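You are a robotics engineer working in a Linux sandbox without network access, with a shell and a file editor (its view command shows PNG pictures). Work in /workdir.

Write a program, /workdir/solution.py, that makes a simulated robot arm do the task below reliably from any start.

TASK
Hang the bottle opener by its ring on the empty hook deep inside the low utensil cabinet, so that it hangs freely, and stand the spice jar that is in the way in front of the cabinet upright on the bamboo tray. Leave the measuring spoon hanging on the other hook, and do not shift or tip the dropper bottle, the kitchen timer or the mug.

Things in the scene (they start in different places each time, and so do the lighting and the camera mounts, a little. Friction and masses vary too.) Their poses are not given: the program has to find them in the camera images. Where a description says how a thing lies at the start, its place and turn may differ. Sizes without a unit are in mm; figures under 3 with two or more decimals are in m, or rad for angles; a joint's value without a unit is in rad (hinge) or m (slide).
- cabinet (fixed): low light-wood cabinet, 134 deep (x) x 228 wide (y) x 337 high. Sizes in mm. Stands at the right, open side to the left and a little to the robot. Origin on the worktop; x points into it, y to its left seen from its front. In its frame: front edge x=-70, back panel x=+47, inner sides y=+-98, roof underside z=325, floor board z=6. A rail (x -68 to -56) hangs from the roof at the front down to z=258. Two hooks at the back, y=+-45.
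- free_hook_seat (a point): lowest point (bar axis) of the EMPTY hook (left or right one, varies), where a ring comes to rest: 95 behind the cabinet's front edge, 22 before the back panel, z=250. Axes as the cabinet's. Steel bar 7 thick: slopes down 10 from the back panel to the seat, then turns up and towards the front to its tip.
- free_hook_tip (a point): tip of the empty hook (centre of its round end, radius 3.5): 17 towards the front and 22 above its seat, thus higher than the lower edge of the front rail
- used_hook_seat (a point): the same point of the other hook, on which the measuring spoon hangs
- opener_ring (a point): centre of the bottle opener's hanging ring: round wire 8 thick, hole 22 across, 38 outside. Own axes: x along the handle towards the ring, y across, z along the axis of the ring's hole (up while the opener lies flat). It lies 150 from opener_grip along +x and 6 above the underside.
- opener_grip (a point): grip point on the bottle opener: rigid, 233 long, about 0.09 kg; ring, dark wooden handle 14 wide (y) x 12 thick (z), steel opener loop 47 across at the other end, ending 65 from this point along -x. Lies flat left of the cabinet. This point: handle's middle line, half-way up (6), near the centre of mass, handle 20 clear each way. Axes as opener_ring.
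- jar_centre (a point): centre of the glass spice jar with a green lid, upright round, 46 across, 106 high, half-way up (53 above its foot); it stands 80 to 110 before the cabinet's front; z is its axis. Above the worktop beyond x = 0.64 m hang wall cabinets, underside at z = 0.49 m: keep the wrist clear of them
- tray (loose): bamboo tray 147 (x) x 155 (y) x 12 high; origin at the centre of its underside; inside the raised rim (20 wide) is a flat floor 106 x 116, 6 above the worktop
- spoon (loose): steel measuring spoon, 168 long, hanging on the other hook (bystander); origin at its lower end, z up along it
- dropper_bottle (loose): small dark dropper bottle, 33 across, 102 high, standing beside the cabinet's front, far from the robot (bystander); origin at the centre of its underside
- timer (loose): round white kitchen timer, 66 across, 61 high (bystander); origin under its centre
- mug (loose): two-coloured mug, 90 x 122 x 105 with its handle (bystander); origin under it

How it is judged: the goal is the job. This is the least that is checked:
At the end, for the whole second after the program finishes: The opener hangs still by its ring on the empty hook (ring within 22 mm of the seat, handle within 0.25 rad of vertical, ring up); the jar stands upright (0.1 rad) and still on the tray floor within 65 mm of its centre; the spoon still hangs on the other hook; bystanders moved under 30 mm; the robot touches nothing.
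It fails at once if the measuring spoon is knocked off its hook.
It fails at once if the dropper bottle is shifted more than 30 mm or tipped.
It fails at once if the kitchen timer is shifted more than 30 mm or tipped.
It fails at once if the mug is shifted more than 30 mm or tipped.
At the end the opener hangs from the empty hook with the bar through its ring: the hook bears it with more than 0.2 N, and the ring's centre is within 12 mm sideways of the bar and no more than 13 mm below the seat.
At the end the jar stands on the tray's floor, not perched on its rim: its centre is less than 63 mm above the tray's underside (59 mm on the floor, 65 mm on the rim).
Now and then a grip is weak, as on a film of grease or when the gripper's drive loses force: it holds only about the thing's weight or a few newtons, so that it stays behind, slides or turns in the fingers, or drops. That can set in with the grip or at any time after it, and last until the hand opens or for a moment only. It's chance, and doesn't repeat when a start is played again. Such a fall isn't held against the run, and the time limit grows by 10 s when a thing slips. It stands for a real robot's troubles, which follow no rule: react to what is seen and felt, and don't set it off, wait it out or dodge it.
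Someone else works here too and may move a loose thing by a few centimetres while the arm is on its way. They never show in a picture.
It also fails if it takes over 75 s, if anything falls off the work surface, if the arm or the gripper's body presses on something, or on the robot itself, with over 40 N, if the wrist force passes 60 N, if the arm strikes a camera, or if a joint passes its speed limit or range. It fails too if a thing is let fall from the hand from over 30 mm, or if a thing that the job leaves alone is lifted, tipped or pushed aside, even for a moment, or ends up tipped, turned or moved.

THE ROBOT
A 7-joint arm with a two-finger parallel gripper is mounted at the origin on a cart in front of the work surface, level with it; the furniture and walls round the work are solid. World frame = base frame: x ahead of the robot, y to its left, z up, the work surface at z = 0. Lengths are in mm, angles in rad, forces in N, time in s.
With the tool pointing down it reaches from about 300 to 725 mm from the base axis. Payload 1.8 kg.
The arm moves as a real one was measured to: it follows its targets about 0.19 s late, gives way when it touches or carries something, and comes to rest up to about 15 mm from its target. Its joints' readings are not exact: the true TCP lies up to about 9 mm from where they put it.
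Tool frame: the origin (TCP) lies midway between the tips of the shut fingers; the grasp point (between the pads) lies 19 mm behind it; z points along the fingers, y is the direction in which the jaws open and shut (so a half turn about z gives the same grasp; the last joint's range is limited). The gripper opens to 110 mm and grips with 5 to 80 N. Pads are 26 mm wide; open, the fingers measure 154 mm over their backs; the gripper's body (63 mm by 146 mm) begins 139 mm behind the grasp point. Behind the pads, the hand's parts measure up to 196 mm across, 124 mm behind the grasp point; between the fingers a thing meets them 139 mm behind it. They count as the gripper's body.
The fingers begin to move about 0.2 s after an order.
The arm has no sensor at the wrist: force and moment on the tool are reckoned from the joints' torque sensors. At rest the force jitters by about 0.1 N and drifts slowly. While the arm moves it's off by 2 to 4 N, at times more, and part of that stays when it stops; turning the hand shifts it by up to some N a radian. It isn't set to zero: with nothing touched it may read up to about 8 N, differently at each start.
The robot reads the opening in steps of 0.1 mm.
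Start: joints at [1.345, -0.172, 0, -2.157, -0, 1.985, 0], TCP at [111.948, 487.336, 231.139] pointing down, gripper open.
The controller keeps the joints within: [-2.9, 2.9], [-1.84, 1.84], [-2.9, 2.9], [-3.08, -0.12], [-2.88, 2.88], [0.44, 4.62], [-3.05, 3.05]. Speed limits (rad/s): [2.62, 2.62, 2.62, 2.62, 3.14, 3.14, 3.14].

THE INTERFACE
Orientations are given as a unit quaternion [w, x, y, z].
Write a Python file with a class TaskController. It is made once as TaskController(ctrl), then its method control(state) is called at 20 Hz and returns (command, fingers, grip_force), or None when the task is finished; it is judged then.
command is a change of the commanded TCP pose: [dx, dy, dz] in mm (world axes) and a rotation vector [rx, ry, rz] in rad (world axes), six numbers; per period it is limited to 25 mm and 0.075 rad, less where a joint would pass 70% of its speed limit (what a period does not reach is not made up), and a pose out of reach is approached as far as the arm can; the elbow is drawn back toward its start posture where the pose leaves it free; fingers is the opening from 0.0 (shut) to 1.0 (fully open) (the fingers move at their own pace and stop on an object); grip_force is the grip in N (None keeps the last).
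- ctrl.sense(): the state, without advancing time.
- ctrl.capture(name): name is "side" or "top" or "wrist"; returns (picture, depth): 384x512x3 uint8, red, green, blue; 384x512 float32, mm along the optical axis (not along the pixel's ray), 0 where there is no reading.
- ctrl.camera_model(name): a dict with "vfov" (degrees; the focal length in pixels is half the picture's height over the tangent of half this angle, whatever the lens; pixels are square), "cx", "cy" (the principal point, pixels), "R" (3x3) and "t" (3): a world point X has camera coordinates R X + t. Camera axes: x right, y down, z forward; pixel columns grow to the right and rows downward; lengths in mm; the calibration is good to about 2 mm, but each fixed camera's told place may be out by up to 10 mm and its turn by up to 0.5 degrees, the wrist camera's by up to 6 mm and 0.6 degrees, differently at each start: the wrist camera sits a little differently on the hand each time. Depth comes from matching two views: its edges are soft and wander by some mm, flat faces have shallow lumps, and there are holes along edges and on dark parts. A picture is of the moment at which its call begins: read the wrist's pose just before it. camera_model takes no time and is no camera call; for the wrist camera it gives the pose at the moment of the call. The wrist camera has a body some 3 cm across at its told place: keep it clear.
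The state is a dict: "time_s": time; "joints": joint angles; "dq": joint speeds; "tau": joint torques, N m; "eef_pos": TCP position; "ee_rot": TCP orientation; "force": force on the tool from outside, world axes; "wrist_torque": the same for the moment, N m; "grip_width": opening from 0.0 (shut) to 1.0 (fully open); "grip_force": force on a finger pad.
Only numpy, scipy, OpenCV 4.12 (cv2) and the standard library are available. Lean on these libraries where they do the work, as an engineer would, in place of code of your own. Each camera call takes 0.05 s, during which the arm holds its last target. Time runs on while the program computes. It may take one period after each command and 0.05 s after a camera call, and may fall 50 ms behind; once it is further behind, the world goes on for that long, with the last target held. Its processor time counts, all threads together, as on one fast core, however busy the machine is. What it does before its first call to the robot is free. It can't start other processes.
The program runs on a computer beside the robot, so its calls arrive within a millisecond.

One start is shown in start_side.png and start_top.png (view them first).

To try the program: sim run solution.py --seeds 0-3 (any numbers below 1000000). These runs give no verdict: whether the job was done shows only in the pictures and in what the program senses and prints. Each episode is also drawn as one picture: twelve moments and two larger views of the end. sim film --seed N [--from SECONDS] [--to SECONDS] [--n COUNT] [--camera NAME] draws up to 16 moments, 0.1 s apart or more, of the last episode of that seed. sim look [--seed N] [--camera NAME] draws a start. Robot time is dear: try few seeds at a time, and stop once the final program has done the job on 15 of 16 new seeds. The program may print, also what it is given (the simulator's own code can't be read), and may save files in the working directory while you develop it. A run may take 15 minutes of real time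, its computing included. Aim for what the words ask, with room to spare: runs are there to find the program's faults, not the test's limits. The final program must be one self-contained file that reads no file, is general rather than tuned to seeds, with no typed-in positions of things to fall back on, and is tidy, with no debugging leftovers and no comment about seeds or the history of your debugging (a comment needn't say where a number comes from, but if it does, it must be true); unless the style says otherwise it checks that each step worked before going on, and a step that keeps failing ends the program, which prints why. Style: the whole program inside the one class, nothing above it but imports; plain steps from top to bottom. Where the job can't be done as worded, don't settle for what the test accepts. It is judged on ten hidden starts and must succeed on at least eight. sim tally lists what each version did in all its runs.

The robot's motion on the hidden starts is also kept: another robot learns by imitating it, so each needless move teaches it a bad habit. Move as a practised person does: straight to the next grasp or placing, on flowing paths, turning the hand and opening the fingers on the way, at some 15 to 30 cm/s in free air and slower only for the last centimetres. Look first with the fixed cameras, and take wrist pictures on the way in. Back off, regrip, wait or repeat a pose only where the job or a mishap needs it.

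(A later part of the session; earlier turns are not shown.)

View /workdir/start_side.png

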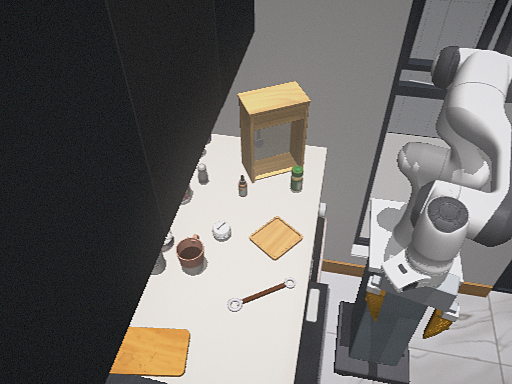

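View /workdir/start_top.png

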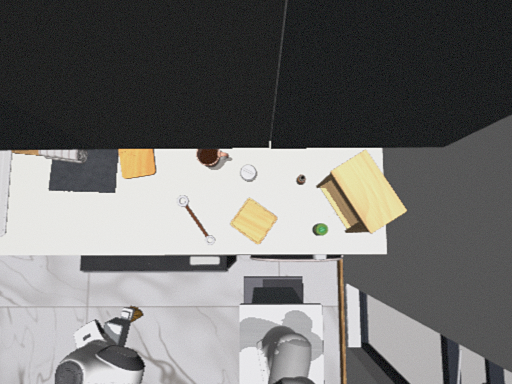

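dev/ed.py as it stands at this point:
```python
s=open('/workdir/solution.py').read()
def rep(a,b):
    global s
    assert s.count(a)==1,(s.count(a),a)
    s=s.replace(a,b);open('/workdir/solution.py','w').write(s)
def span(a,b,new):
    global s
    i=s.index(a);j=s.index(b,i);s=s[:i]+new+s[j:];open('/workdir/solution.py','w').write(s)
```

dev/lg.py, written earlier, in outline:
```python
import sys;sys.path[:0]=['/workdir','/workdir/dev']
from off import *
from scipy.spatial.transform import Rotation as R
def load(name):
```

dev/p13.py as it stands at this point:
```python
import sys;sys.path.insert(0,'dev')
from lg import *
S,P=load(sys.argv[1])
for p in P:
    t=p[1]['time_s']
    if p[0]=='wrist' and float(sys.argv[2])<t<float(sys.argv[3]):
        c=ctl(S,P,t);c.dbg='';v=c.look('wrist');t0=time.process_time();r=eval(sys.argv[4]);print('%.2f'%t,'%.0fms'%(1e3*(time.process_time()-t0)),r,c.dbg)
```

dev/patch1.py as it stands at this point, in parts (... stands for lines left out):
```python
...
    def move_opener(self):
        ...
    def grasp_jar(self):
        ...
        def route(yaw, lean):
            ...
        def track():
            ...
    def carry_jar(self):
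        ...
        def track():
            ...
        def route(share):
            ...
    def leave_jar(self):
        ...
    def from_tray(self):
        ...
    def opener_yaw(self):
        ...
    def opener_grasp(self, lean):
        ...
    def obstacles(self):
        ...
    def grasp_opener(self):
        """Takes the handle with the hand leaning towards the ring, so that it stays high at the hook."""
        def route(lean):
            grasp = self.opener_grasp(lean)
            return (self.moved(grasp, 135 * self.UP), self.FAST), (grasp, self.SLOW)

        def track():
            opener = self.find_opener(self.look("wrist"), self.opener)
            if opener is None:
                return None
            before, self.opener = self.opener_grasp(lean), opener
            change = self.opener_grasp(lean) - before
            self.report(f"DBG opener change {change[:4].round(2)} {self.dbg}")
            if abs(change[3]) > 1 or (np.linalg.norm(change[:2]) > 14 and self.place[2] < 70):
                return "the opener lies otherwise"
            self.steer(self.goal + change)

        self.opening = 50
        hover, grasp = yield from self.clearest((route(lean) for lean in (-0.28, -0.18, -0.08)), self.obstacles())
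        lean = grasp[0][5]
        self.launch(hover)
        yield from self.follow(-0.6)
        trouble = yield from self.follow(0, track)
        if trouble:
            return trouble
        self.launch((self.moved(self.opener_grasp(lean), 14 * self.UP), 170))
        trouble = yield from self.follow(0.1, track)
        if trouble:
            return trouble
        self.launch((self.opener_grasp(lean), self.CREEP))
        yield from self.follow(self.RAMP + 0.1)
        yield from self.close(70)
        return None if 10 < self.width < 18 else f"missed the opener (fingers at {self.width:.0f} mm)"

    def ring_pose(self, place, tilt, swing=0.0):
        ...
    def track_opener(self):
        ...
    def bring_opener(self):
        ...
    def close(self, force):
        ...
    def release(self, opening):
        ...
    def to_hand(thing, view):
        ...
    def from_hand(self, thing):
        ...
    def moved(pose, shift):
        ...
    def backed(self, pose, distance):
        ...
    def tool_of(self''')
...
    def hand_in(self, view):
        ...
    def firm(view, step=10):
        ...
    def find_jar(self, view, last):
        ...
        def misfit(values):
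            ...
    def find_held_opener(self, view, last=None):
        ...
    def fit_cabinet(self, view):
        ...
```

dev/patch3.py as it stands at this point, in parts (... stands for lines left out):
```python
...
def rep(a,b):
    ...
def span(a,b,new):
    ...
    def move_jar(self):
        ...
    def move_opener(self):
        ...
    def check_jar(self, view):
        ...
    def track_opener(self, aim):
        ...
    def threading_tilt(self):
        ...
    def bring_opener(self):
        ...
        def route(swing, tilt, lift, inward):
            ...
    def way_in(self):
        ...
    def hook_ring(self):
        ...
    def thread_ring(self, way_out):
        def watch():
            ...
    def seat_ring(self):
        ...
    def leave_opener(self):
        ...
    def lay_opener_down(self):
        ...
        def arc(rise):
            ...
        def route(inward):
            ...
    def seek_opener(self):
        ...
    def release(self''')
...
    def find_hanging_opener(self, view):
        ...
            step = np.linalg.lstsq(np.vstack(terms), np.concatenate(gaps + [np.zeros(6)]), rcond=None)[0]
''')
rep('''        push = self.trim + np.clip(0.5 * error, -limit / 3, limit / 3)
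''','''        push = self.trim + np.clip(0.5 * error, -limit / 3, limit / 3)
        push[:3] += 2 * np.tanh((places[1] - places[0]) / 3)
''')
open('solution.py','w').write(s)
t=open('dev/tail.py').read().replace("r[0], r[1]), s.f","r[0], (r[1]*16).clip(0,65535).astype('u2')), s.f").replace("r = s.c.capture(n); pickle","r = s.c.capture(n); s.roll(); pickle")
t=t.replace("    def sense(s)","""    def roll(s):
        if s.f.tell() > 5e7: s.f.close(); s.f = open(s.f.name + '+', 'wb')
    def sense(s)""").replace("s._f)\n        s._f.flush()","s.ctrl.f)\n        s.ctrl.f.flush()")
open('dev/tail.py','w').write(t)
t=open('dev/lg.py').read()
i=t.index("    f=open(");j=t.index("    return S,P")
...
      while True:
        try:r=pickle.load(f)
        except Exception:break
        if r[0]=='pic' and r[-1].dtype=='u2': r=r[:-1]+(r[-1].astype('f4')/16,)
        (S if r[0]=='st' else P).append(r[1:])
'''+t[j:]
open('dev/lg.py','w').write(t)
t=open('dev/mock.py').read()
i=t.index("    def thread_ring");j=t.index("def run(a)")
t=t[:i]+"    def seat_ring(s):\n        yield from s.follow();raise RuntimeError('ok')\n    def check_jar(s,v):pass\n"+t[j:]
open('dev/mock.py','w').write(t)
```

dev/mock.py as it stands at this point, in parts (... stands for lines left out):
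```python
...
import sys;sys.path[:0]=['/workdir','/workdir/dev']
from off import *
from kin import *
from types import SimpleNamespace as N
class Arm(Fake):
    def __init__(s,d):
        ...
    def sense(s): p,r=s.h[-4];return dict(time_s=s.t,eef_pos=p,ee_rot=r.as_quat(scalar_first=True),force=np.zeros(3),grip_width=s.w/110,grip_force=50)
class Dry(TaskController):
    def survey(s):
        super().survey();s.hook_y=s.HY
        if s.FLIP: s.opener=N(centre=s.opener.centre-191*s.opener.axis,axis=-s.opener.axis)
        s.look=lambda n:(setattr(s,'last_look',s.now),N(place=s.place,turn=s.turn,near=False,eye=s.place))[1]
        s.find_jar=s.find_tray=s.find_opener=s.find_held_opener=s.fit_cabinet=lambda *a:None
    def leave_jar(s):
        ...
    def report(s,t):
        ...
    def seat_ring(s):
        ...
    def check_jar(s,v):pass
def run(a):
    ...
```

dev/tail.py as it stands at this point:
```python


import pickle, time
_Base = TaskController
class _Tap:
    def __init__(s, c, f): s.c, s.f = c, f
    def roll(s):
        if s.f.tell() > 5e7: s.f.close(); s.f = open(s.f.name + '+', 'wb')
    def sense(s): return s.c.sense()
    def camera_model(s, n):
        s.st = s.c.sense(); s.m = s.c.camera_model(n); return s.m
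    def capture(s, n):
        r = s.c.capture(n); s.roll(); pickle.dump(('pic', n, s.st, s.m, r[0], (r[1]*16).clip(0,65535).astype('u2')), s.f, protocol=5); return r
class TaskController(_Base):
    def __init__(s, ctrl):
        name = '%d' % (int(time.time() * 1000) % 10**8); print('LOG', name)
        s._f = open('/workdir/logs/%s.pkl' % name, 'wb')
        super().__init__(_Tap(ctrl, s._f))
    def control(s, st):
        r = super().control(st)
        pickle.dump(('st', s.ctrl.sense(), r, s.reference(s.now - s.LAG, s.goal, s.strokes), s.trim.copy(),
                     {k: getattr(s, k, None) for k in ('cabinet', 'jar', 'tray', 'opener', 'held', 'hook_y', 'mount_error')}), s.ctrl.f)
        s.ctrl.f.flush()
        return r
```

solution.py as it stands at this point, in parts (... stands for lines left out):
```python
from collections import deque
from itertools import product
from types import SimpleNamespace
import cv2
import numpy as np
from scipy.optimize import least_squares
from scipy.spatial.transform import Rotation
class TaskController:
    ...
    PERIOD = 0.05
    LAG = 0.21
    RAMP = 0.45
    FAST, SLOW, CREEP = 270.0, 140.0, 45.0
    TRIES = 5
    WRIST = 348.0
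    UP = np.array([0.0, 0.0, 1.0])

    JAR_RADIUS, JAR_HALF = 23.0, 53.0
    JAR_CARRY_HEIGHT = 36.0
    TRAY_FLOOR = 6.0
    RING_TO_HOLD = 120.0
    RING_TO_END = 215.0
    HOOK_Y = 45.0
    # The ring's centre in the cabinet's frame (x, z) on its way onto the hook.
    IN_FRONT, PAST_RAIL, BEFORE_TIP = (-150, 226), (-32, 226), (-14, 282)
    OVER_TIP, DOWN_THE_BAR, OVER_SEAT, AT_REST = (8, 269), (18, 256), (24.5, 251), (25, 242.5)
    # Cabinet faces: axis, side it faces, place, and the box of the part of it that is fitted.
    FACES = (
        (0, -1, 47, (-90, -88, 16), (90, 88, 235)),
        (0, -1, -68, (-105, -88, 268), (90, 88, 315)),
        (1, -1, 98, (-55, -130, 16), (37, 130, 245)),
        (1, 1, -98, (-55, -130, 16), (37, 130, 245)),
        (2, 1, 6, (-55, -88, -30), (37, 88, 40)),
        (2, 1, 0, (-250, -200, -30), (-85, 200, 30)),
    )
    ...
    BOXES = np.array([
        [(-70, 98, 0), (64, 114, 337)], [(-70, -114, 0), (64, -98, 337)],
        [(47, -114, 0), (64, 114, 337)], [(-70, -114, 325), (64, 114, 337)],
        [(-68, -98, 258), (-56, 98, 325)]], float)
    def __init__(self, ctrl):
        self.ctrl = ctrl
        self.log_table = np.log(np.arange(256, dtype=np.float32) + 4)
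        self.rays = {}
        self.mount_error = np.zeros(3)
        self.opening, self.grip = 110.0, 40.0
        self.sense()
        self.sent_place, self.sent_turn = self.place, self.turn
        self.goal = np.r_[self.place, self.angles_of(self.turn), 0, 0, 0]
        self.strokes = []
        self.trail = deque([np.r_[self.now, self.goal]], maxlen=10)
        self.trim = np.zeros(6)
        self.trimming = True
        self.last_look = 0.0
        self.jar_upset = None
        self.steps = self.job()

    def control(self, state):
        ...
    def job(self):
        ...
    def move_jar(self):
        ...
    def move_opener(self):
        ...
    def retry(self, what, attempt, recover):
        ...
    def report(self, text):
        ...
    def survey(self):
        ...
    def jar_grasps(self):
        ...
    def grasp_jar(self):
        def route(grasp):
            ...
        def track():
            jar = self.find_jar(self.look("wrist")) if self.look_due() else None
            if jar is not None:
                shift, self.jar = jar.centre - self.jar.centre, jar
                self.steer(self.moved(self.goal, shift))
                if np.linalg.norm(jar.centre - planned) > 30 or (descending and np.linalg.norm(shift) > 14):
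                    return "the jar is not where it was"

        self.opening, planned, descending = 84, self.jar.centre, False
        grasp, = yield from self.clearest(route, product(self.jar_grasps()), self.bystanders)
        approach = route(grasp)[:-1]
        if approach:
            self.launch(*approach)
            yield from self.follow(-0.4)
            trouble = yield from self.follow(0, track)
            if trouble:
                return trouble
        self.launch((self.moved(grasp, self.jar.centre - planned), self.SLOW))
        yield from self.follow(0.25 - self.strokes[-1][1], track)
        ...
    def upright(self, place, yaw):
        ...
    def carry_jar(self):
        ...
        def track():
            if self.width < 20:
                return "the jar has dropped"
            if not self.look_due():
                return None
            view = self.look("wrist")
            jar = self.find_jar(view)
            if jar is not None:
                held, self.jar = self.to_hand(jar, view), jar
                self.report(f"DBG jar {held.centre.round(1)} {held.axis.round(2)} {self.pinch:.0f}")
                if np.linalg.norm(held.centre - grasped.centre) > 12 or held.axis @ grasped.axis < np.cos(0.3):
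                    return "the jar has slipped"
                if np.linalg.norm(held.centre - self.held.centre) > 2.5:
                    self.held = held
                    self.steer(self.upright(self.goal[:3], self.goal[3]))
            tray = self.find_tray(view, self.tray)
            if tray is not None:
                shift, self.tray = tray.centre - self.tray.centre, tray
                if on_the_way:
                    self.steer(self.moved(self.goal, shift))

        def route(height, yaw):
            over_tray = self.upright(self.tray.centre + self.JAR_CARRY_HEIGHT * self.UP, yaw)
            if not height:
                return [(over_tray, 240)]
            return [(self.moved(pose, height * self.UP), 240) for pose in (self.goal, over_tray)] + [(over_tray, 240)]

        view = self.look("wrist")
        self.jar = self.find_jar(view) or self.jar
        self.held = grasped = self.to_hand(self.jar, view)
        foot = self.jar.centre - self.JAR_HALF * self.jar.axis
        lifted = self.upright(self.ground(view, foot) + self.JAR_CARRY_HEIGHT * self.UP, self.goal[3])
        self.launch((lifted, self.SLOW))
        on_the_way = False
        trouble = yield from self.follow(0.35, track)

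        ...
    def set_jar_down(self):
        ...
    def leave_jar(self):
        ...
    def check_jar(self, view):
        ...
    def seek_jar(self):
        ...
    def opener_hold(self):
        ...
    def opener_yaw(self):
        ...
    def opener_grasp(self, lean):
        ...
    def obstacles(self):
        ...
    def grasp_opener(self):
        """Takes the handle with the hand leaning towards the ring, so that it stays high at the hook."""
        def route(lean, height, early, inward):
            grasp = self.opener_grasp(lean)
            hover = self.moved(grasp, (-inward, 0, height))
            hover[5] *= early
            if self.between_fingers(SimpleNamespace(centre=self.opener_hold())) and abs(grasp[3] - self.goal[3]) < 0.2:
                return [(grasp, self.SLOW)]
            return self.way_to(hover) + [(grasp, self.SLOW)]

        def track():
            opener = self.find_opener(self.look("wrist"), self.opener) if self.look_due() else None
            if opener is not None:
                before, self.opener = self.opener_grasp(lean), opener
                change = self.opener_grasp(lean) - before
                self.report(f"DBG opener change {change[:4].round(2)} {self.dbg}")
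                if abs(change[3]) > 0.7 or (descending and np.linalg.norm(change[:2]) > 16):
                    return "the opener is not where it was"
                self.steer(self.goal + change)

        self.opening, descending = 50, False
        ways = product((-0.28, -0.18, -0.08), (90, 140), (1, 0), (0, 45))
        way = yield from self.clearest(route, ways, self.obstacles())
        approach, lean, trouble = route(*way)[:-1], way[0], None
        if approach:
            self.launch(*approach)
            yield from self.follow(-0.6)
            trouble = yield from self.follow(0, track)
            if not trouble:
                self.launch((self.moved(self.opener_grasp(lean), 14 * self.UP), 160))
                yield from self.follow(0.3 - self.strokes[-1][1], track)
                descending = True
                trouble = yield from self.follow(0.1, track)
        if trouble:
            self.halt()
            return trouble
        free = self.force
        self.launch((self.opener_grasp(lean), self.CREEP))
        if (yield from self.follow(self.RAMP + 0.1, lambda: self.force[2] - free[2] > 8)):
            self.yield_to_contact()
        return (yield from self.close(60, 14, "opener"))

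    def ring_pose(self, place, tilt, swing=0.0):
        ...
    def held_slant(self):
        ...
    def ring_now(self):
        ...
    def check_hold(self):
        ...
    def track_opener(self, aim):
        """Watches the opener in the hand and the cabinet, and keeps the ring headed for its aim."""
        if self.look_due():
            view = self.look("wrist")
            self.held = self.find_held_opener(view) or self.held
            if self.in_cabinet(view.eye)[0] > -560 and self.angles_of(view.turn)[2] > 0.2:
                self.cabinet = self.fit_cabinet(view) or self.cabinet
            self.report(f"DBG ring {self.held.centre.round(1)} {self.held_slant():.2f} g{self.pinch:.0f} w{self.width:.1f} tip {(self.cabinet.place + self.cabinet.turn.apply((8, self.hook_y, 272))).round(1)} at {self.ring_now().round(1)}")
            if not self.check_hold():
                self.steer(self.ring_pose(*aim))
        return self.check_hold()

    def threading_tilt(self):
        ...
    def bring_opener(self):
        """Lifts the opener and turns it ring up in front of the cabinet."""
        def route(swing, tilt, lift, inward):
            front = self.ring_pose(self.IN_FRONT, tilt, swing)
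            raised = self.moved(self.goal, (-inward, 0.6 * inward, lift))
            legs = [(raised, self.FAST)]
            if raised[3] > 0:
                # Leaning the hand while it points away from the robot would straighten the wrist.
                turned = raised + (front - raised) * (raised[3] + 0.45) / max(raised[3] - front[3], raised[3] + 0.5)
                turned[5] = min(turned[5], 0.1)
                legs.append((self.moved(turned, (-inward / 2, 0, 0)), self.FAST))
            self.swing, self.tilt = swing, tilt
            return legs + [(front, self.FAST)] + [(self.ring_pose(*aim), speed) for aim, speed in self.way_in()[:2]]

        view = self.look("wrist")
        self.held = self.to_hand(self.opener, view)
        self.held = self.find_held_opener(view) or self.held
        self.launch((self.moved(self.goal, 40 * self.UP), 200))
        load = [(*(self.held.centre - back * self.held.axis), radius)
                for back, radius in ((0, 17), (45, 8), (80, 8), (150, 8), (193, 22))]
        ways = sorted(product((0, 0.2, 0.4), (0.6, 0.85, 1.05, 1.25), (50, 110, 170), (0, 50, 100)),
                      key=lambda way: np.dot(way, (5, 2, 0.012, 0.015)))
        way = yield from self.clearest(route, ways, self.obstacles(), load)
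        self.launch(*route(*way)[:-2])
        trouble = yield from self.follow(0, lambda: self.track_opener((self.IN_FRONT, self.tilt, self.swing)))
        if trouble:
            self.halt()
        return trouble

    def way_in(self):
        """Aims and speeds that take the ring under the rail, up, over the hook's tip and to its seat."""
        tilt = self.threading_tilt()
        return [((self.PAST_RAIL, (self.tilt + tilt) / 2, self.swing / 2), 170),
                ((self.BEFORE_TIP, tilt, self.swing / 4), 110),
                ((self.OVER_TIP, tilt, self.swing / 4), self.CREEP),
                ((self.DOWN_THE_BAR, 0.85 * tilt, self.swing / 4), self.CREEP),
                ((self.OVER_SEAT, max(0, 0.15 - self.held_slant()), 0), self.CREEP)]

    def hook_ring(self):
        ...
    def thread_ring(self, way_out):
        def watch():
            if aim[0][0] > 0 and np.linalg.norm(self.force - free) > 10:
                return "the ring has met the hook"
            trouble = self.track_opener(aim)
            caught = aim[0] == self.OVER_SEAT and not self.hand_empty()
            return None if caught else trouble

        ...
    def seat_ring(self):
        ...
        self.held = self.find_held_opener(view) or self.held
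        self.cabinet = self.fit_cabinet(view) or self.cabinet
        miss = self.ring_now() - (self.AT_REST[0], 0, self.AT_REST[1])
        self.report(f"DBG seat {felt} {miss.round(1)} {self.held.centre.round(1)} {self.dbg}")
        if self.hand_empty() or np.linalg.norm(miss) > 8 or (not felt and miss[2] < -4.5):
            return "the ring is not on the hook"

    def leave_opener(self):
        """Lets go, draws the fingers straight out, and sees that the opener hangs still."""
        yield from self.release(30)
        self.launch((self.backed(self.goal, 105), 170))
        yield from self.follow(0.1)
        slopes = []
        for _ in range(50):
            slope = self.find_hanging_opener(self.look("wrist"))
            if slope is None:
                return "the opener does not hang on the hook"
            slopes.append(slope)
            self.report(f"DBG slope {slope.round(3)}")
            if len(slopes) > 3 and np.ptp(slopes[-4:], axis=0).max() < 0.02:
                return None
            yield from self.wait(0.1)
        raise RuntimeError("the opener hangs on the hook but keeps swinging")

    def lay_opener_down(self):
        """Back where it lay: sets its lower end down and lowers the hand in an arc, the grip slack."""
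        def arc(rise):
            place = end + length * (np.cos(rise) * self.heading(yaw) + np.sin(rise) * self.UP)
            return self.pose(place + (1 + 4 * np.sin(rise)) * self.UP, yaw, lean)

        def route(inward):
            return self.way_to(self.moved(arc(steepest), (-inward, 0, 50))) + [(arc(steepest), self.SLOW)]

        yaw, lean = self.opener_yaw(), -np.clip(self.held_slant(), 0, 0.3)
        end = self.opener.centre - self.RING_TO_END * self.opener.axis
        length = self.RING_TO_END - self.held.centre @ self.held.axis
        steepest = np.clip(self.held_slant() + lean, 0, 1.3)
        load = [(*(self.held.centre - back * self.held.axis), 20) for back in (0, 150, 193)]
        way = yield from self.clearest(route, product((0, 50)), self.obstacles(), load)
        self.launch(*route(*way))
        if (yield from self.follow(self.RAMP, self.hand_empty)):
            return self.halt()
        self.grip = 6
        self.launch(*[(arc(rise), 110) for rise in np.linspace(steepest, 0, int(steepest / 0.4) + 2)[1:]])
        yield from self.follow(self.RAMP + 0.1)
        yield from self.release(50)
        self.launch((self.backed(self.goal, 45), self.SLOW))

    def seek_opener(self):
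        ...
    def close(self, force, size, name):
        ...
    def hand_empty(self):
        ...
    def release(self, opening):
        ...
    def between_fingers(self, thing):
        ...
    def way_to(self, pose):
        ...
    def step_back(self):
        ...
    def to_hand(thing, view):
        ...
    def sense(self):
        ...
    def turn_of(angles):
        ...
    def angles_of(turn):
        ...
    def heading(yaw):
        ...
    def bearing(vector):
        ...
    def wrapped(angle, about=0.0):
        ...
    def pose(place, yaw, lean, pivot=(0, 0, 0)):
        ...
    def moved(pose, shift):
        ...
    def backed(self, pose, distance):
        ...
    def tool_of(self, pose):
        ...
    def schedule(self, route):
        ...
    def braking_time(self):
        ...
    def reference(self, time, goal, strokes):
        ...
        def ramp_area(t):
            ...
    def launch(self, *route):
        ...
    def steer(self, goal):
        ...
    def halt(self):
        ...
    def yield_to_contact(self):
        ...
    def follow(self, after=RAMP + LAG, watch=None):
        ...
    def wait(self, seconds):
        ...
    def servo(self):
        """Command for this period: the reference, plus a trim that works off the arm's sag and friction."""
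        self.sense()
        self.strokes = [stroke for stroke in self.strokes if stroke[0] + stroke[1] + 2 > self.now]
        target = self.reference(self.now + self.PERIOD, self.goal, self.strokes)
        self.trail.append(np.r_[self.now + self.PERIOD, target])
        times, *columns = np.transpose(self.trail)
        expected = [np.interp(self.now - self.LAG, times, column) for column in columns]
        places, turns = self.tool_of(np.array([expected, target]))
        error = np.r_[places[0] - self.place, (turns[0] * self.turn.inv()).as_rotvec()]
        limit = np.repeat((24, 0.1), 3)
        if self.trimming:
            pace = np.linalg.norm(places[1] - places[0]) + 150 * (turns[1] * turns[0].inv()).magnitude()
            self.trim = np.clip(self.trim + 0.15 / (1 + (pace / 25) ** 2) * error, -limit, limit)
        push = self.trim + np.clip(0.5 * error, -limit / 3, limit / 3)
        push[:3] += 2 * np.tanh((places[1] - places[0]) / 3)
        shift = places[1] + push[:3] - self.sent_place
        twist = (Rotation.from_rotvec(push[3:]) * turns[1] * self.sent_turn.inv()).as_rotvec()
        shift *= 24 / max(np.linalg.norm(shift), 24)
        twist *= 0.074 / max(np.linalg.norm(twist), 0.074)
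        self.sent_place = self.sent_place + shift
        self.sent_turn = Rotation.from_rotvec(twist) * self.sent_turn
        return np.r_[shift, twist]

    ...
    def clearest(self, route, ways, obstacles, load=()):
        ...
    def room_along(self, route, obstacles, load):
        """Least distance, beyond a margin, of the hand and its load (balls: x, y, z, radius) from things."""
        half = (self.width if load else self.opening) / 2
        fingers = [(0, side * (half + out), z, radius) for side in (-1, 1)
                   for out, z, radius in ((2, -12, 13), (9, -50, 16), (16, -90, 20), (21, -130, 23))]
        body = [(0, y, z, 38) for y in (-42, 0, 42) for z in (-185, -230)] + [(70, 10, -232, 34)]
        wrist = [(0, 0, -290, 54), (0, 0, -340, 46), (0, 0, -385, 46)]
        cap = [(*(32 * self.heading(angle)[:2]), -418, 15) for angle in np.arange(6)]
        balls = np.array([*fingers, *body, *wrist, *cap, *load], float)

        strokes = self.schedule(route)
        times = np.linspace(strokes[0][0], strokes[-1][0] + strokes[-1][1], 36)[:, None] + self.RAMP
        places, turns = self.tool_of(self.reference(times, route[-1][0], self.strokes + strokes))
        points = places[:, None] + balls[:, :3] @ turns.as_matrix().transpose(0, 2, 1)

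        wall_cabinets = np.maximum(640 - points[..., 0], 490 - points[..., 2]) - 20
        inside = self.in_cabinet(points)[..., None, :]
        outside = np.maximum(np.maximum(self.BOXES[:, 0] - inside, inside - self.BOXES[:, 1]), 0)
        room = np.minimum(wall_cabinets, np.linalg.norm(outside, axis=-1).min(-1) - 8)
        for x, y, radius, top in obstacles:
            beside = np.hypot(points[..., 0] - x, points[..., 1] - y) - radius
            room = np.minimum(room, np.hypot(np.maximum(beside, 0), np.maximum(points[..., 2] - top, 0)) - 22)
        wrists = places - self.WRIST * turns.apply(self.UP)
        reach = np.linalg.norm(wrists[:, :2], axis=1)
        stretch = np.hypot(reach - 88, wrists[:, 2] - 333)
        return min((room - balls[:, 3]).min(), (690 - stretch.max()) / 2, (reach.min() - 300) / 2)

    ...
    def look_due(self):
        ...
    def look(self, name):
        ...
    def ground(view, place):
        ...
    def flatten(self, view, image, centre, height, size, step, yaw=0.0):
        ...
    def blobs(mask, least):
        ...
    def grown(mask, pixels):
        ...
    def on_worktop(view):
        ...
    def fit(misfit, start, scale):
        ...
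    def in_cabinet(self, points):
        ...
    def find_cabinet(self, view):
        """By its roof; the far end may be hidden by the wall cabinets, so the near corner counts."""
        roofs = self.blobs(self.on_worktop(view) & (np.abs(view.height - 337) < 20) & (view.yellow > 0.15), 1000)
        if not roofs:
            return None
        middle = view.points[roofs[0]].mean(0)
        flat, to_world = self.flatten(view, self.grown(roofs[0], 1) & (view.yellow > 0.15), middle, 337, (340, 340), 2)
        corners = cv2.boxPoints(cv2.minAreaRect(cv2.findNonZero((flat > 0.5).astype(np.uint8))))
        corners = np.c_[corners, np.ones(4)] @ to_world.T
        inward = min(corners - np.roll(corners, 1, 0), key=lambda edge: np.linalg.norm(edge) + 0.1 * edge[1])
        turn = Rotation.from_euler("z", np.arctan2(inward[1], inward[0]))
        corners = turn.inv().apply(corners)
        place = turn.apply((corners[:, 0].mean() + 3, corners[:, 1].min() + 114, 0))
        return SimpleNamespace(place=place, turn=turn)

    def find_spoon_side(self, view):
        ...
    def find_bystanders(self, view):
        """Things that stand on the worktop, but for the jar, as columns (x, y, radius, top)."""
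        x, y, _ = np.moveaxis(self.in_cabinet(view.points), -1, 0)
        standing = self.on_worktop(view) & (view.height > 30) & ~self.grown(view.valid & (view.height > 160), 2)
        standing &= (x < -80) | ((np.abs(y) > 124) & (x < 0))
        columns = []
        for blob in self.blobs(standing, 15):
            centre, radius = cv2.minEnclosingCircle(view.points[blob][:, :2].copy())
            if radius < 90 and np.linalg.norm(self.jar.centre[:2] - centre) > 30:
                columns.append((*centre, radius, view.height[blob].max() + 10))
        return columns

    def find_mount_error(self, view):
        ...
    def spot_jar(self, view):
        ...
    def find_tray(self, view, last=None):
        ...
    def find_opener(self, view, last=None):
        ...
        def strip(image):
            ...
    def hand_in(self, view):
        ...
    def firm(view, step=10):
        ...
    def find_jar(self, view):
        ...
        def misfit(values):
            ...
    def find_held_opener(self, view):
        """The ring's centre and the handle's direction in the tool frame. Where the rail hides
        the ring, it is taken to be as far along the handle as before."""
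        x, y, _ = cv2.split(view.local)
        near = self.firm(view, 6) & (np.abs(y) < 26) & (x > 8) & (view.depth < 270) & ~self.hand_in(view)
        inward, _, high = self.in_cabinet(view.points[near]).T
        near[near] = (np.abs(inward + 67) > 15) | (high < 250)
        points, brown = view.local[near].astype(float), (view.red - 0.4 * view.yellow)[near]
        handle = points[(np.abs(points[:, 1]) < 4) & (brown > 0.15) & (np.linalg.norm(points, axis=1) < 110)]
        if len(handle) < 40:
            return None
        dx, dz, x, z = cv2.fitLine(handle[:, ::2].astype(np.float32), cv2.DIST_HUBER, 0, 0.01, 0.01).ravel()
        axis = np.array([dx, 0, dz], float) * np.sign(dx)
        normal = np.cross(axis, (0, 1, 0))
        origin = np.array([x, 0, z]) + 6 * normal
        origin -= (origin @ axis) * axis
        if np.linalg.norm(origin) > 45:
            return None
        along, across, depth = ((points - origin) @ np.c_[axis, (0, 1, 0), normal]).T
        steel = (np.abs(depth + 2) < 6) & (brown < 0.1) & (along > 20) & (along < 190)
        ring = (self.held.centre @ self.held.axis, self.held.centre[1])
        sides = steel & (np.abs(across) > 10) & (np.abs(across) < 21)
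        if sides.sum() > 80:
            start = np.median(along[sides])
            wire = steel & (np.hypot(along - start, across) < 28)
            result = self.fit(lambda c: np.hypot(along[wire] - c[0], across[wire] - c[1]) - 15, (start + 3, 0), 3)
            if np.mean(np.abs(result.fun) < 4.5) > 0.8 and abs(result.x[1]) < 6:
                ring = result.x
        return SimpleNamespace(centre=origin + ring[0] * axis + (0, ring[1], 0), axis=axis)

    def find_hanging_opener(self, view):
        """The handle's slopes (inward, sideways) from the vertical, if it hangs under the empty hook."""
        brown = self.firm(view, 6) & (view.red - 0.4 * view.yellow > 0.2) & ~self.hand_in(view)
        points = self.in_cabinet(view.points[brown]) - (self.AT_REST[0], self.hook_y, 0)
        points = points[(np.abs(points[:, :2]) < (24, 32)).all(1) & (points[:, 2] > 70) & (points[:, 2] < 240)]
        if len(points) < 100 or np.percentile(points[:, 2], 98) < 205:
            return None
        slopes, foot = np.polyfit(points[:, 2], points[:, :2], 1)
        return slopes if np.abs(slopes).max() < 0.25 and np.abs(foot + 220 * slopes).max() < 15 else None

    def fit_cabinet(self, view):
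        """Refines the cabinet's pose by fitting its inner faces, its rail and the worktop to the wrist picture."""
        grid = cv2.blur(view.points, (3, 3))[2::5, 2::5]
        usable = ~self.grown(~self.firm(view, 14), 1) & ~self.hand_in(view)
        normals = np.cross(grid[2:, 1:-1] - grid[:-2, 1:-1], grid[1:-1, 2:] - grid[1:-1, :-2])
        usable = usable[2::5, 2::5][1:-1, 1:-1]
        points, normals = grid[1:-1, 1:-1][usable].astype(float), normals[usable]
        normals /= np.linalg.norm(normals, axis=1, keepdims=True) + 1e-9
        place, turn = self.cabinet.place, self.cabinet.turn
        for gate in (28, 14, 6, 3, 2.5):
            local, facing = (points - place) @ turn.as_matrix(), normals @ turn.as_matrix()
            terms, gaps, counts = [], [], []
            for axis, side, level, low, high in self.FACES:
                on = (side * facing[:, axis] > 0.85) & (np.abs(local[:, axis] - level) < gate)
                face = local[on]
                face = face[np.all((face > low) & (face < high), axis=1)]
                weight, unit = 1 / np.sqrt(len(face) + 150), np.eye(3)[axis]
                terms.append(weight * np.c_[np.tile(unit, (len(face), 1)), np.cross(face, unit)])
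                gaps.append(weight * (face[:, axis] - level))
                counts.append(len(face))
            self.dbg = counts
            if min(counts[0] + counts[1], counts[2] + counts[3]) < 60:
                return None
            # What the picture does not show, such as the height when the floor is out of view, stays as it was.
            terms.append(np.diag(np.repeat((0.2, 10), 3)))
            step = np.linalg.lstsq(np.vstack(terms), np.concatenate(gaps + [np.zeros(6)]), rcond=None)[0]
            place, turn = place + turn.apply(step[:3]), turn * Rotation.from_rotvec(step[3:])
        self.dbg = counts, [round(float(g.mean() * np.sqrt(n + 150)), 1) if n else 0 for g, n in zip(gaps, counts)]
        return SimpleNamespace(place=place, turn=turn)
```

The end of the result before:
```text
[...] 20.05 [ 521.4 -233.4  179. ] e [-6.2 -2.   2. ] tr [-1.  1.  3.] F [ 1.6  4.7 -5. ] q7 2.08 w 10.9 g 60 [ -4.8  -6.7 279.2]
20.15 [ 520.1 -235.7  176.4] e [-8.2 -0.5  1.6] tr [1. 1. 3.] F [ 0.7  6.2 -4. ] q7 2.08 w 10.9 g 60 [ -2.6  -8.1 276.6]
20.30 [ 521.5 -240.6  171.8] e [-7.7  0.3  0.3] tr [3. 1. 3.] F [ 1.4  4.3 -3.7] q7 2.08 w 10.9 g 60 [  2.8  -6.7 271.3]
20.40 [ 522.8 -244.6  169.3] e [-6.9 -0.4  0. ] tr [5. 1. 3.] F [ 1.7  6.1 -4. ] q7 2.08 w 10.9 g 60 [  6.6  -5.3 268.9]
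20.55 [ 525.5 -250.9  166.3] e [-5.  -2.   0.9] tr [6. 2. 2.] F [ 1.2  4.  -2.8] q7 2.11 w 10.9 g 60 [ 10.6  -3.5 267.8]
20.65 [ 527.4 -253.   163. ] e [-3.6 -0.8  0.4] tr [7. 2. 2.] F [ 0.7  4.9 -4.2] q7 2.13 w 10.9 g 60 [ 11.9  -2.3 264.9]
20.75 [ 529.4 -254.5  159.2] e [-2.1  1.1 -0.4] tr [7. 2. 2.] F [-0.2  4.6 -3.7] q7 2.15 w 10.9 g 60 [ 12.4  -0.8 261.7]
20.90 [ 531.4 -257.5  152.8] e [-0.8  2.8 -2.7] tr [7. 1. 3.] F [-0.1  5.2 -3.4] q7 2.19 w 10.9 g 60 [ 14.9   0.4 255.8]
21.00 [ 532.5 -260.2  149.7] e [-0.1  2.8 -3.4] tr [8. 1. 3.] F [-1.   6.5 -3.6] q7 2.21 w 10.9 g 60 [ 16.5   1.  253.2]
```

```bash
cd /workdir; cat > dev/tune.py <<'E'
import numpy as np,itertools
G=np.array(list(itertools.product((0,.5,1,1.5),(0,.05,.1,.15,.2),(2,3,4.5,6))));kp,kd,ki=G.T
def sim(a,b,d,f):
    dt=.005;x=np.zeros(len(G));v=x*0;I=x*0;pe=x*0;U=[x*0]*int(d/dt+1);u=x*0;E=[];T=np.arange(0,7,dt)
    vel=np.interp(T,[0,.4,1,1.4,2,2.4,3.4,3.8,4.4,4.8],[0,40,40,0,0,-20,-20,15,15,0]);ref=np.cumsum(vel)*dt;last=0
    for i,t in enumerate(T):
        if i%10==0 and (i//10)%6!=5:
            e=np.interp(t-.21,T,ref)-x;I=I+ki*.05*e;u=np.interp(t+.05,T,ref)+I+kp*e+kd*(e-pe)/max(t-last,.05);pe=e;last=t;E.append(e)
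        U.append(u);F=U.pop(0)-x-a*v;vn=v+dt*F/b;v=np.sign(vn)*np.maximum(abs(vn)-dt*f/b,0);x=x+dt*v
    E=np.array(E);return abs(E).max(0),E.std(0),abs(E[-20:]).max(0)
R=np.array([sim(*p) for p in((.14,.011,.04,4),(.12,.018,.05,4),(.17,.02,.05,4),(.18,.006,.03,4),(.13,.012,.07,4),(.14,.014,.05,1))])
sc=R[:,1].mean(0)
for i in list(np.argsort(sc)[:10])+[np.flatnonzero((kp==.5)&(kd==0)&(ki==3))[0]]:print(G[i],R[:,0,i].round(1),R[:,1,i].round(1),R[:,2,i].round(1))
E
python3 dev/tune.py
```

```text
[1.5 0.2 6. ] [2.7 2.6 2.8 2.3 3.3 1. ] [0.8 0.8 0.9 0.9 1.1 0.3] [0.1 0.  0.1 0.  0.1 0.1]
[1.5  0.15 6.  ] [2.4 2.6 3.  2.3 3.1 1. ] [0.8 0.9 0.9 0.9 1.1 0.3] [0.1 0.5 0.1 0.  0.2 0.1]
[1.5  0.15 4.5 ] [2.3 2.5 3.  2.3 2.9 0.9] [0.8 0.8 1.  1.  1.  0.3] [0.2 0.1 0.2 0.1 0.  0. ]
[1.  0.2 6. ] [2.4 2.7 3.2 2.7 3.2 1. ] [0.9 0.8 1.  1.  1.1 0.2] [0.1 0.1 0.1 0.2 0.5 0.1]
[1.   0.15 6.  ] [2.9 3.  3.4 2.8 3.3 1.1] [0.9 0.9 1.  1.  1.  0.3] [0.  0.1 0.2 0.1 0.3 0. ]
[1.5 0.1 6. ] [2.8 3.1 3.3 2.6 3.1 1.1] [0.8 1.1 1.  0.9 1.1 0.3] [0.1 0.9 0.  0.  0.9 0. ]
[1.5 0.2 4.5] [2.6 2.5 2.8 2.6 3.4 1. ] [0.9 0.8 1.  1.  1.1 0.3] [0.2 0.4 0.2 0.1 0.  0.1]
[1.  0.1 6. ] [3.1 3.3 3.6 3.2 3.5 1.1] [0.9 1.  1.1 1.  1.  0.3] [0.  0.1 0.  0.1 0.3 0. ]
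[1.5 0.1 4.5] [2.8 3.  3.3 2.6 3.2 1.1] [0.9 1.1 1.  1.  1.  0.3] [0.2 0.5 0.3 0.2 0.4 0. ]
[1.5  0.15 3.  ] [2.4 2.4 3.  2.5 2.9 0.9] [1.  0.9 1.1 1.2 1.2 0.2] [0.4 0.4 0.5 0.5 0.6 0.1]
[0.5 0.  3. ] [4.6 4.7 5.3 4.4 5.  1.3] [1.5 1.5 1.8 1.7 1.6 0.4] [0.2 0.5 0.2 0.2 0.2 0.1]
```

```bash
cd /workdir; python3 - <<'E'
import sys;sys.path.insert(0,'dev')
from ed import *
rep('(24.5, 251), (25, 242.5)','(25, 251), (26.5, 243.5)')
rep('''        self.trim = np.zeros(6)
''','''        self.trim = np.zeros(6)
        self.last_error = self.now - self.PERIOD, np.zeros(6)
''')
rep('self.trim + 0.15 / (1 + (pace / 25) ** 2)','self.trim + 0.24 / (1 + (pace / 22) ** 2)')
rep('''        push = self.trim + np.clip(0.5 * error, -limit / 3, limit / 3)
''','''        rate = (error - self.last_error[1]) / max(self.now - self.last_error[0], self.PERIOD)
        self.last_error = self.now, error
        push = self.trim + np.clip(error + 0.14 * rate, -limit / 2, limit / 2)
''')
rep('push[:3] += 2 * np.tanh','push[:3] += 1.5 * np.tanh')
rep('((2, -12, 13), (9, -50, 16), (16, -90, 20), (21, -130, 23))','((2, -12, 13), (11, -50, 17), (22, -90, 21), (22, -130, 22))')
# jar approach
rep('''            jar = self.find_jar(self.look("wrist")) if self.look_due() else None
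            if jar is not None:
                shift, self.jar = jar.centre - self.jar.centre, jar
                self.steer(self.moved(self.goal, shift))
                if np.linalg.norm(jar.centre - planned) > 30 or (descending and np.linalg.norm(shift) > 14):
                    return "the jar is not where it was"
''','''            jar = self.find_jar(self.glance()) if self.look_due() else None
            if jar is not None:
                shift, self.jar = jar.centre - self.jar.centre, jar
                self.steer(self.moved(self.goal, shift))
                if descending and np.linalg.norm(shift) > 14:
                    return "the jar is not where it was"
''')
rep('''            yield from self.follow(-0.4)
            trouble = yield from self.follow(0, track)
            if trouble:
                return trouble
        self.launch((self.moved(grasp, self.jar.centre - planned), self.SLOW))
''','''            yield from self.follow(-0.5)
            yield from self.follow(0, track)
        descent = self.moved(grasp, self.jar.centre - planned), self.SLOW
        if np.linalg.norm(self.jar.centre - planned) > 25 and self.room_along([descent], self.bystanders, ()) < -5:
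            return "the jar needs another grasp where it is now"
        self.launch(descent)
''')
rep('''            view = self.look("wrist")
            jar = self.find_jar(view)
            if jar is not None:
                held,''','''            view = self.glance()
            jar = self.find_jar(view)
            if jar is not None:
                held,''')
rep('self.find_opener(self.look("wrist"), self.opener) if self.look_due()','self.find_opener(self.glance(), self.opener) if self.look_due()')
rep('''                if abs(change[3]) > 0.7 or (descending and np.linalg.norm(change[:2]) > 16):
                    return "the opener is not where it was"''','''                if abs(change[3]) > 0.7:
                    return "the opener lies another way round"''')
rep('self.opening, descending = 50, False','self.opening = 50')
rep('''                yield from self.follow(0.3 - self.strokes[-1][1], track)
                descending = True
                trouble = yield from self.follow(0.1, track)
        if trouble:
            self.halt()
            return trouble
        free''','''                trouble = yield from self.follow(0.1, track)
        if trouble:
            self.halt()
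            return trouble
        free''')
rep('''            view = self.look("wrist")
            self.held = self.find_held_opener(view) or self.held
            if self.in_cabinet(view.eye)[0] > -560 and self.angles_of(view.turn)[2] > 0.2:
                self.cabinet = self.fit_cabinet(view) or self.cabinet
''','''            view = self.look("wrist")
            self.refit_cabinet(view)
            self.held = self.find_held_opener(view) or self.held
''')
rep('''        self.held = self.find_held_opener(view) or self.held
        self.cabinet = self.fit_cabinet(view) or self.cabinet
''','''        self.refit_cabinet(view)
        self.held = self.find_held_opener(view) or self.held
''')
rep('''max(0, 0.15 - self.held_slant()), 0), self.CREEP)]''','''max(0, 0.15 - self.held_slant()), 0.1 * np.sign(self.hook_y)), self.CREEP)]''')
rep('''        """Aims and speeds that take the ring under the rail, up, over the hook's tip and to its seat."""''',
'''        """Aims and speeds that take the ring under the rail, up, over the hook's tip and to its seat.
        At the seat the hand is swung away from the side wall, so that the fingers have room to open."""''')
rep('''            trouble = self.track_opener(aim)
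            caught''','''            if not self.cabinet.fitted and self.ring_now()[0] > -120:
                return "the wrist camera has not made out the cabinet"
            trouble = self.track_opener(aim)
            caught''')
span('    def leave_opener(','    def lay_opener_down','''    def leave_opener(self):
        """Eases the fingers open, draws them straight out, and steadies the opener again if it swings."""
        at_handle = self.goal
        for _ in range(4):
            self.trimming = False
            for self.opening in np.arange(12.5, 19, 0.5):
                yield
            yield from self.release(28)
            self.launch((self.backed(at_handle, 105), 170))
            yield from self.follow(0)
            terms, slopes = [], []
            for _ in range(5):
                terms.append((1, np.sin(self.SWING_RATE * self.now), np.cos(self.SWING_RATE * self.now)))
                slopes.append(self.find_hanging_opener(self.look("wrist")))
                if slopes[-1] is None:
                    return "the opener does not hang on the hook"
                yield from self.wait(0.1)
            swing = np.linalg.norm(np.linalg.lstsq(terms, slopes, rcond=None)[0][1:], axis=0)
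            self.report(f"DBG swing {swing.round(3)} {np.round(slopes, 3).T.tolist()}")
            if swing[0] < 0.02 and swing[1] < 0.012:
                return None
            self.report("the opener swings")
            self.launch((self.backed(at_handle, 25), 170), (at_handle, self.CREEP))
            yield from self.follow()
            self.opening, self.grip = 13, 5
            yield from self.wait(0.5)
        raise RuntimeError("the opener hangs on the hook but keeps swinging")

''')
rep('''    HOOK_Y = 45.0
''','''    SWING_RATE = 7.5  # rad/s, of the hanging opener as a pendulum
    HOOK_Y = 45.0
''')
rep('''        return SimpleNamespace(centre=origin + ring[0] * axis + (0, ring[1], 0), axis=axis)
''','''        shaft = ring[0] * axis + (0, ring[1], 0)
        return SimpleNamespace(centre=origin + shaft, axis=shaft / np.linalg.norm(shaft))
''')
rep('''        brown = self.firm(view, 6) & (view.red - 0.4 * view.yellow > 0.2) & ~self.hand_in(view)
        points = self.in_cabinet(view.points[brown])''','''        brown = view.valid & (view.red - 0.4 * view.yellow > 0.2) & ~self.hand_in(view)
        points = self.in_cabinet(view.points[brown])''')
rep('''        return SimpleNamespace(place=place, turn=turn)

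    def find_spoon''','''        return SimpleNamespace(place=place, turn=turn, fitted=False)

    def find_spoon''')
span('    def fit_cabinet(','        grid = cv2','''    def refit_cabinet(self, view):
        """Fits the cabinet's inner faces, its rail and the worktop to a wrist picture.
        What the picture does not show, such as the height when the floor is out of view, stays as it was."""
        if np.linalg.norm(view.eye[:2] - self.cabinet.place[:2]) > 600:
            return
''')
rep('[2::5, 2::5]\n        usable = ~','[2::4, 2::4]\n        usable = ~')
rep('usable[2::5, 2::5]','usable[2::4, 2::4]')
rep('''        normals /= np.linalg.norm(normals, axis=1, keepdims=True) + 1e-9
''','''        normals /= np.linalg.norm(normals, axis=1, keepdims=True) + 1e-9
        close = (np.abs(self.in_cabinet(points)[:, :2] + (80, 0)) < 210).all(1)
        points, normals = points[close], normals[close]
''')
rep('(28, 14, 6, 3, 2.5)','(8, 4, 2.5) if self.cabinet.fitted else (42, 20, 8, 4, 2.5)'.replace('(8, 4, 2.5) if','(16, 6, 2.5) if'))
rep('''                face = face[np.all((face > low) & (face < high), axis=1)]
''','''                face = face[np.all((face > low) & (face < high), axis=1)]
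                face = face if len(face) >= 30 else face[:0]
''')
span('''            self.dbg = counts
''','''            terms.append(np.diag''','')
s=open('solution.py').read();s=s[:s.index('        self.dbg = counts, [round')]+'''        self.dbg = counts
        fitted = self.cabinet.fitted or np.reshape(counts, (3, 2)).sum(1).min() >= 90
        self.cabinet = SimpleNamespace(place=place, turn=turn, fitted=fitted)

    def refit_bystanders(self, view):
        """Shifts each bystander's column until it covers what the wrist camera sees of it."""
        sample = np.s_[::3, ::3]
        standing = (self.firm(view, 8) & ~self.hand_in(view) & (view.height > 35) & (view.height < 110))[sample]
        points = view.points[sample][standing]
        inward, across, _ = self.in_cabinet(points).T
        others = (np.linalg.norm((points - self.jar.centre)[:, :2], axis=1) > 60) & ((inward < -85) | (np.abs(across) > 128))
        points = points[others & (view.red[sample][standing] > -0.25), :2]
        for column in self.bystanders:
            own = points[np.linalg.norm(points - column[:2], axis=1) < column[2] + 35]
            for _ in range(4 if len(own) > 40 else 0):
                distance = np.linalg.norm(own - column[:2], axis=1)
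                far = distance >= np.percentile(distance, 90)
                column[:2] += (own[far] - column[:2]).mean(0) * max(1 - (column[2] + 3) / distance[far].mean(), 0)

    def glance(self):
        """A wrist picture on the way, which also keeps the surroundings up to date."""
        view = self.look("wrist")
        self.refit_cabinet(view)
        self.refit_bystanders(view)
        return view
'''
s=s.replace('columns.append((*centre, radius, view.height[blob].max() + 10))','columns.append(np.array([*centre, radius, view.height[blob].max() + 10]))')
open('solution.py','w').write(s)
t=open('dev/mock.py').read().replace('s.fit_cabinet=lambda *a:None','s.refit_cabinet=s.refit_bystanders=lambda *a:None;s.cabinet.fitted=True');open('dev/mock.py','w').write(t)
t=open('dev/tail.py').read().replace("'mount_error')","'mount_error', 'bystanders')");open('dev/tail.py','w').write(t)
E
export OMP_NUM_THREADS=1 OPENBLAS_NUM_THREADS=1; python3 dev/mock.py | grep -E " -[0-9]+ ok|v0.[789]|no way|j. 0.0"
cat > dev/p15.py <<'E'
import sys;sys.path.insert(0,'dev')
from lg import *
for n in sys.argv[1:]:
    S,P=load(n);fk=Fake({'st':P[0][1],**{p[0]:p[2:] for p in P[:3]}});c=TaskController(fk);c.survey();print(n,'start',c.cabinet.place.round(),np.round(c.bystanders)[:,:3].tolist())
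    for p in P[3:]:
        if p[0]!='wrist':continue
        t=p[1]['time_s'];fk.d={'st':p[1],'wrist':p[2:]};c.jar=[s for s in S if s[0]['time_s']<=t][-1][4]['jar'];c.dbg=None
        t0=time.process_time();b=np.array(c.bystanders);c.glance()
        if (c.dbg and sum(c.dbg[:5])) or abs(b-c.bystanders).max()>2: print('%.1f %.0fms'%(t,1e3*(time.process_time()-t0)),(c.cabinet.place+c.cabinet.turn.apply([8,c.hook_y,272])).round(),c.cabinet.fitted,c.dbg,np.round(c.bystanders)[:,:2].astype(int).tolist())
        if c.cabinet.fitted and t>12:break
E
python3 dev/p15.py 17996242 17996123 17995899;python3 dev/p13.py 17996242 24 27 'c.find_hanging_opener(v)'
```

```text
6 45 0  1  6  1  25  1  2  108  -6 ok | j7 0.48 v1.05 t18.5 (np.int64(274), np.int64(3))
6 45 1  1  6  1  37  1  25  108  -8 ok | j7 0.50 v1.68 t17.2 (np.int64(207), np.int64(3))
7 45 0  1  37  1  31  1  28  108  -10 ok | j7 0.55 v1.41 t17.7 (np.int64(296), np.int64(3))
7 45 1  1  37  1  50  1  12  108  -2 ok | j4 0.45 v1.42 t21.0 (np.int64(230), np.int64(6))
8 -45 0  1  31  1  52  1  17  108  -0 ok | j4 0.03 v1.94 t19.0 (np.int64(339), np.int64(2))
15 45 1  1  47  1  57  1  19  9  2 ok | j7 0.42 v0.97 t19.1 (np.int64(264), np.int64(3))
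21 45 0  4  2  1  45  1  29  108  -12 ok | j4 0.53 v1.13 t18.8 (np.int64(276), np.int64(6))
21 45 1  4  2  1  29  1  9  108  -9 ok | j7 0.50 v1.12 t18.3 (np.int64(289), np.int64(3))
22 45 1  1  28  1  72  1  12  10  0 ok | j7 0.08 v1.29 t20.1 (np.int64(300), np.int64(6))
24 -45 0  1  20  1  43  1  23  9  5 ok | j4 0.03 v1.60 t19.2 (np.int64(332), np.int64(2))
27 45 0  1  32  1  45  9  3  1  7 ok | j7 0.03 v1.27 t18.6 (np.int64(154), np.int64(3))
27 -45 0  1  32  1  45  9  3  1  7 ok | j7 0.09 v1.28 t18.6 (np.int64(275), np.int64(1))
17996242 start [ 563. -274.    0.] [[719.0, 260.0, 67.0], [680.0, 60.0, 32.0], [717.0, 778.0, 25.0], [712.0, -171.0, 21.0]]
3.1 39ms [ 516. -281.  283.] False [0, 0, 0, 0, 138, 1553] [[719, 260], [680, 60], [717, 778], [712, -171]]
3.4 41ms [ 517. -281.  281.] False [0, 0, 0, 0, 195, 2158] [[719, 260], [680, 59], [717, 778], [712, -171]]
3.7 47ms [ 534. -280.  281.] False [0, 0, 0, 54, 248, 2738] [[719, 260], [680, 59], [717, 778], [712, -171]]
4.5 49ms [ 534. -280.  280.] False [0, 0, 0, 0, 141, 3959] [[719, 260], [680, 59], [717, 778], [712, -171]]
4.8 44ms [ 534. -280.  280.] False [0, 0, 0, 0, 152, 3933] [[719, 260], [680, 59], [717, 778], [712, -171]]
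5.1 47ms [ 534. -280.  281.] False [0, 0, 0, 0, 136, 3722] [[719, 260], [680, 59], [717, 778], [712, -171]]
5.4 43ms [ 534. -280.  281.] False [0, 0, 0, 0, 128, 3256] [[719, 260], [681, 57], [717, 778], [712, -171]]
5.7 43ms [ 534. -280.  281.] False [0, 0, 0, 0, 150, 2853] [[719, 260], [681, 57], [717, 778], [712, -171]]
15.1 28ms [ 533. -280.  284.] False [0, 0, 0, 0, 327, 1621] [[719, 260], [681, 57], [717, 778], [713, -170]]
15.4 29ms [ 537. -281.  284.] False [0, 0, 0, 54, 290, 2032] [[719, 260], [681, 57], [717, 778], [713, -170]]
15.7 28ms [ 537. -281.  283.] False [0, 0, 0, 0, 330, 1709] [[719, 260], [681, 57], [717, 778], [713, -170]]
16.0 26ms [ 537. -281.  283.] False [0, 0, 0, 0, 300, 1403] [[719, 260], [681, 57], [717, 778], [713, -170]]
16.3 25ms [ 537. -282.  283.] False [0, 0, 0, 0, 80, 1205] [[719, 260], [681, 57], [717, 778], [713, -170]]
16.6 31ms [ 537. -283.  283.] False [0, 0, 0, 0, 50, 1430] [[719, 260], [681, 57], [717, 778], [713, -170]]
16.9 26ms [ 536. -283.  282.] False [0, 0, 0, 0, 164, 1671] [[719, 260], [681, 57], [717, 778], [713, -170]]
17.2 28ms [ 536. -284.  281.] False [0, 0, 0, 0, 156, 1639] [[719, 260], [681, 57], [717, 778], [713, -170]]
17.5 26ms [ 541. -296.  281.] False [158, 0, 70, 0, 206, 1495] [[719, 260], [681, 57], [717, 778], [713, -170]]
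17.8 27ms [ 541. -297.  281.] True [197, 0, 115, 0, 258, 1549] [[719, 260], [681, 57], [717, 778], [713, -170]]
17996123 start [ 519. -222.    0.] [[722.0, 313.0, 66.0], [684.0, 96.0, 29.0], [716.0, 789.0, 19.0], [615.0, -49.0, 19.0]]
2.7 31ms [ 476. -244.  284.] False [0, 0, 0, 0, 93, 670] [[722, 313], [684, 96], [716, 789], [615, -49]]
3.0 35ms [ 496. -269.  283.] False [35, 0, 0, 0, 247, 1034] [[722, 313], [684, 96], [716, 789], [614, -52]]
3.3 37ms [ 496. -268.  282.] False [177, 0, 0, 77, 273, 1267] [[722, 313], [684, 96], [716, 789], [614, -52]]
3.6 36ms [ 497. -267.  282.] False [91, 0, 0, 74, 316, 1436] [[722, 313], [684, 96], [716, 789], [614, -52]]
4.5 39ms [ 497. -268.  281.] False [0, 0, 0, 0, 187, 2239] [[722, 313], [684, 96], [716, 789], [614, -52]]
4.8 38ms [ 497. -268.  281.] False [0, 0, 0, 0, 191, 2238] [[722, 313], [684, 96], [716, 789], [614, -52]]
5.2 39ms [ 497. -268.  281.] False [0, 0, 0, 0, 193, 2207] [[722, 313], [684, 96], [716, 789], [614, -52]]
5.5 39ms [ 497. -267.  281.] False [0, 0, 0, 0, 188, 1865] [[722, 313], [684, 96], [716, 789], [614, -52]]
5.8 38ms [ 498. -268.  282.] False [0, 0, 0, 30, 181, 1493] [[722, 313], [684, 96], [716, 789], [614, -52]]
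6.0 32ms [ 498. -268.  283.] False [0, 0, 0, 0, 30, 874] [[722, 313], [683, 87], [716, 789], [614, -52]]
12.0 32ms [ 497. -270.  284.] False [0, 0, 0, 0, 0, 340] [[722, 313], [689, 88], [716, 789], [617, -52]]
12.3 33ms [ 498. -269.  284.] False [0, 0, 0, 0, 139, 908] [[722, 313], [689, 88], [716, 789], [617, -52]]
13.2 32ms [ 498. -269.  283.] False [0, 0, 0, 0, 167, 1580] [[722, 313], [689, 88], [716, 789], [617, -52]]
13.5 30ms [ 498. -269.  283.] False [0, 0, 0, 0, 38, 1327] [[722, 313], [689, 88], [716, 789], [617, -52]]
13.8 33ms [ 498. -270.  283.] False [0, 0, 0, 0, 0, 1353] [[722, 313], [688, 84], [716, 789], [617, -52]]
14.1 33ms [ 498. -270.  283.] False [0, 0, 0, 0, 129, 1359] [[722, 313], [688, 84], [716, 789], [617, -52]]
14.4 34ms [ 501. -269.  282.] False [0, 0, 97, 0, 220, 1341] [[722, 313], [688, 84], [716, 789], [617, -52]]
14.7 33ms [ 499. -265.  281.] True [194, 0, 329, 0, 272, 1159] [[722, 313], [688, 84], [716, 789], [617, -52]]
17995899 start [ 527. -286.    0.] [[724.0, 339.0, 61.0], [696.0, 85.0, 29.0], [723.0, 779.0, 27.0], [639.0, -158.0, 20.0]]
3.0 32ms [ 484. -302.  284.] False [0, 0, 0, 0, 310, 1114] [[724, 339], [696, 85], [723, 779], [639, -158]]
3.4 35ms [ 495. -308.  283.] True [172, 0, 0, 108, 336, 1495] [[724, 339], [696, 85], [723, 779], [639, -158]]
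3.6 29ms [ 495. -307.  282.] True [125, 0, 0, 99, 437, 1759] [[724, 339], [696, 85], [723, 779], [639, -158]]
4.5 32ms [ 496. -308.  281.] True [0, 0, 0, 0, 211, 2792] [[724, 339], [696, 85], [723, 779], [639, -153]]
4.8 32ms [ 496. -308.  281.] True [0, 0, 0, 0, 234, 2758] [[724, 339], [696, 85], [723, 779], [639, -153]]
5.2 32ms [ 495. -308.  281.] True [0, 0, 0, 0, 231, 2586] [[724, 339], [696, 85], [723, 779], [639, -153]]
5.5 31ms [ 496. -307.  281.] True [0, 0, 0, 0, 214, 2282] [[724, 339], [696, 85], [723, 779], [639, -153]]
5.8 31ms [ 496. -307.  282.] True [0, 0, 0, 0, 222, 1946] [[724, 339], [696, 85], [723, 779], [639, -153]]
6.3 28ms [ 495. -308.  283.] True [0, 0, 0, 0, 148, 1430] [[724, 339], [696, 85], [723, 779], [640, -152]]
6.7 27ms [ 495. -309.  283.] True [0, 0, 0, 0, 148, 1635] [[724, 339], [696, 85], [723, 779], [640, -152]]
24.15 10ms [-0.004  0.018] 
24.30 4ms [0.002 0.027] 
24.45 4ms [-0.001  0.007] 
24.60 4ms [-0.004 -0.021] 
24.75 4ms [-0.006 -0.03 ] 
24.90 3ms [-0.007 -0.005] 
25.05 4ms [-0.005  0.022] 
25.20 4ms [-0.004  0.022] 
25.35 4ms [-0.007 -0.005] 
25.50 3ms [-0.003 -0.027] 
25.65 4ms [-0.003 -0.022] 
25.80 3ms [-0.002  0.006] 
25.95 4ms [-0.009  0.022] 
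26.10 4ms [-0.007  0.012] 
26.25 4ms [-0.006 -0.013] 
26.40 4ms [-0.006 -0.026] 
26.55 4ms [-0.004 -0.01 ] 
26.70 3ms [-0.002  0.013] 
26.85 4ms [-0.004  0.021]
```

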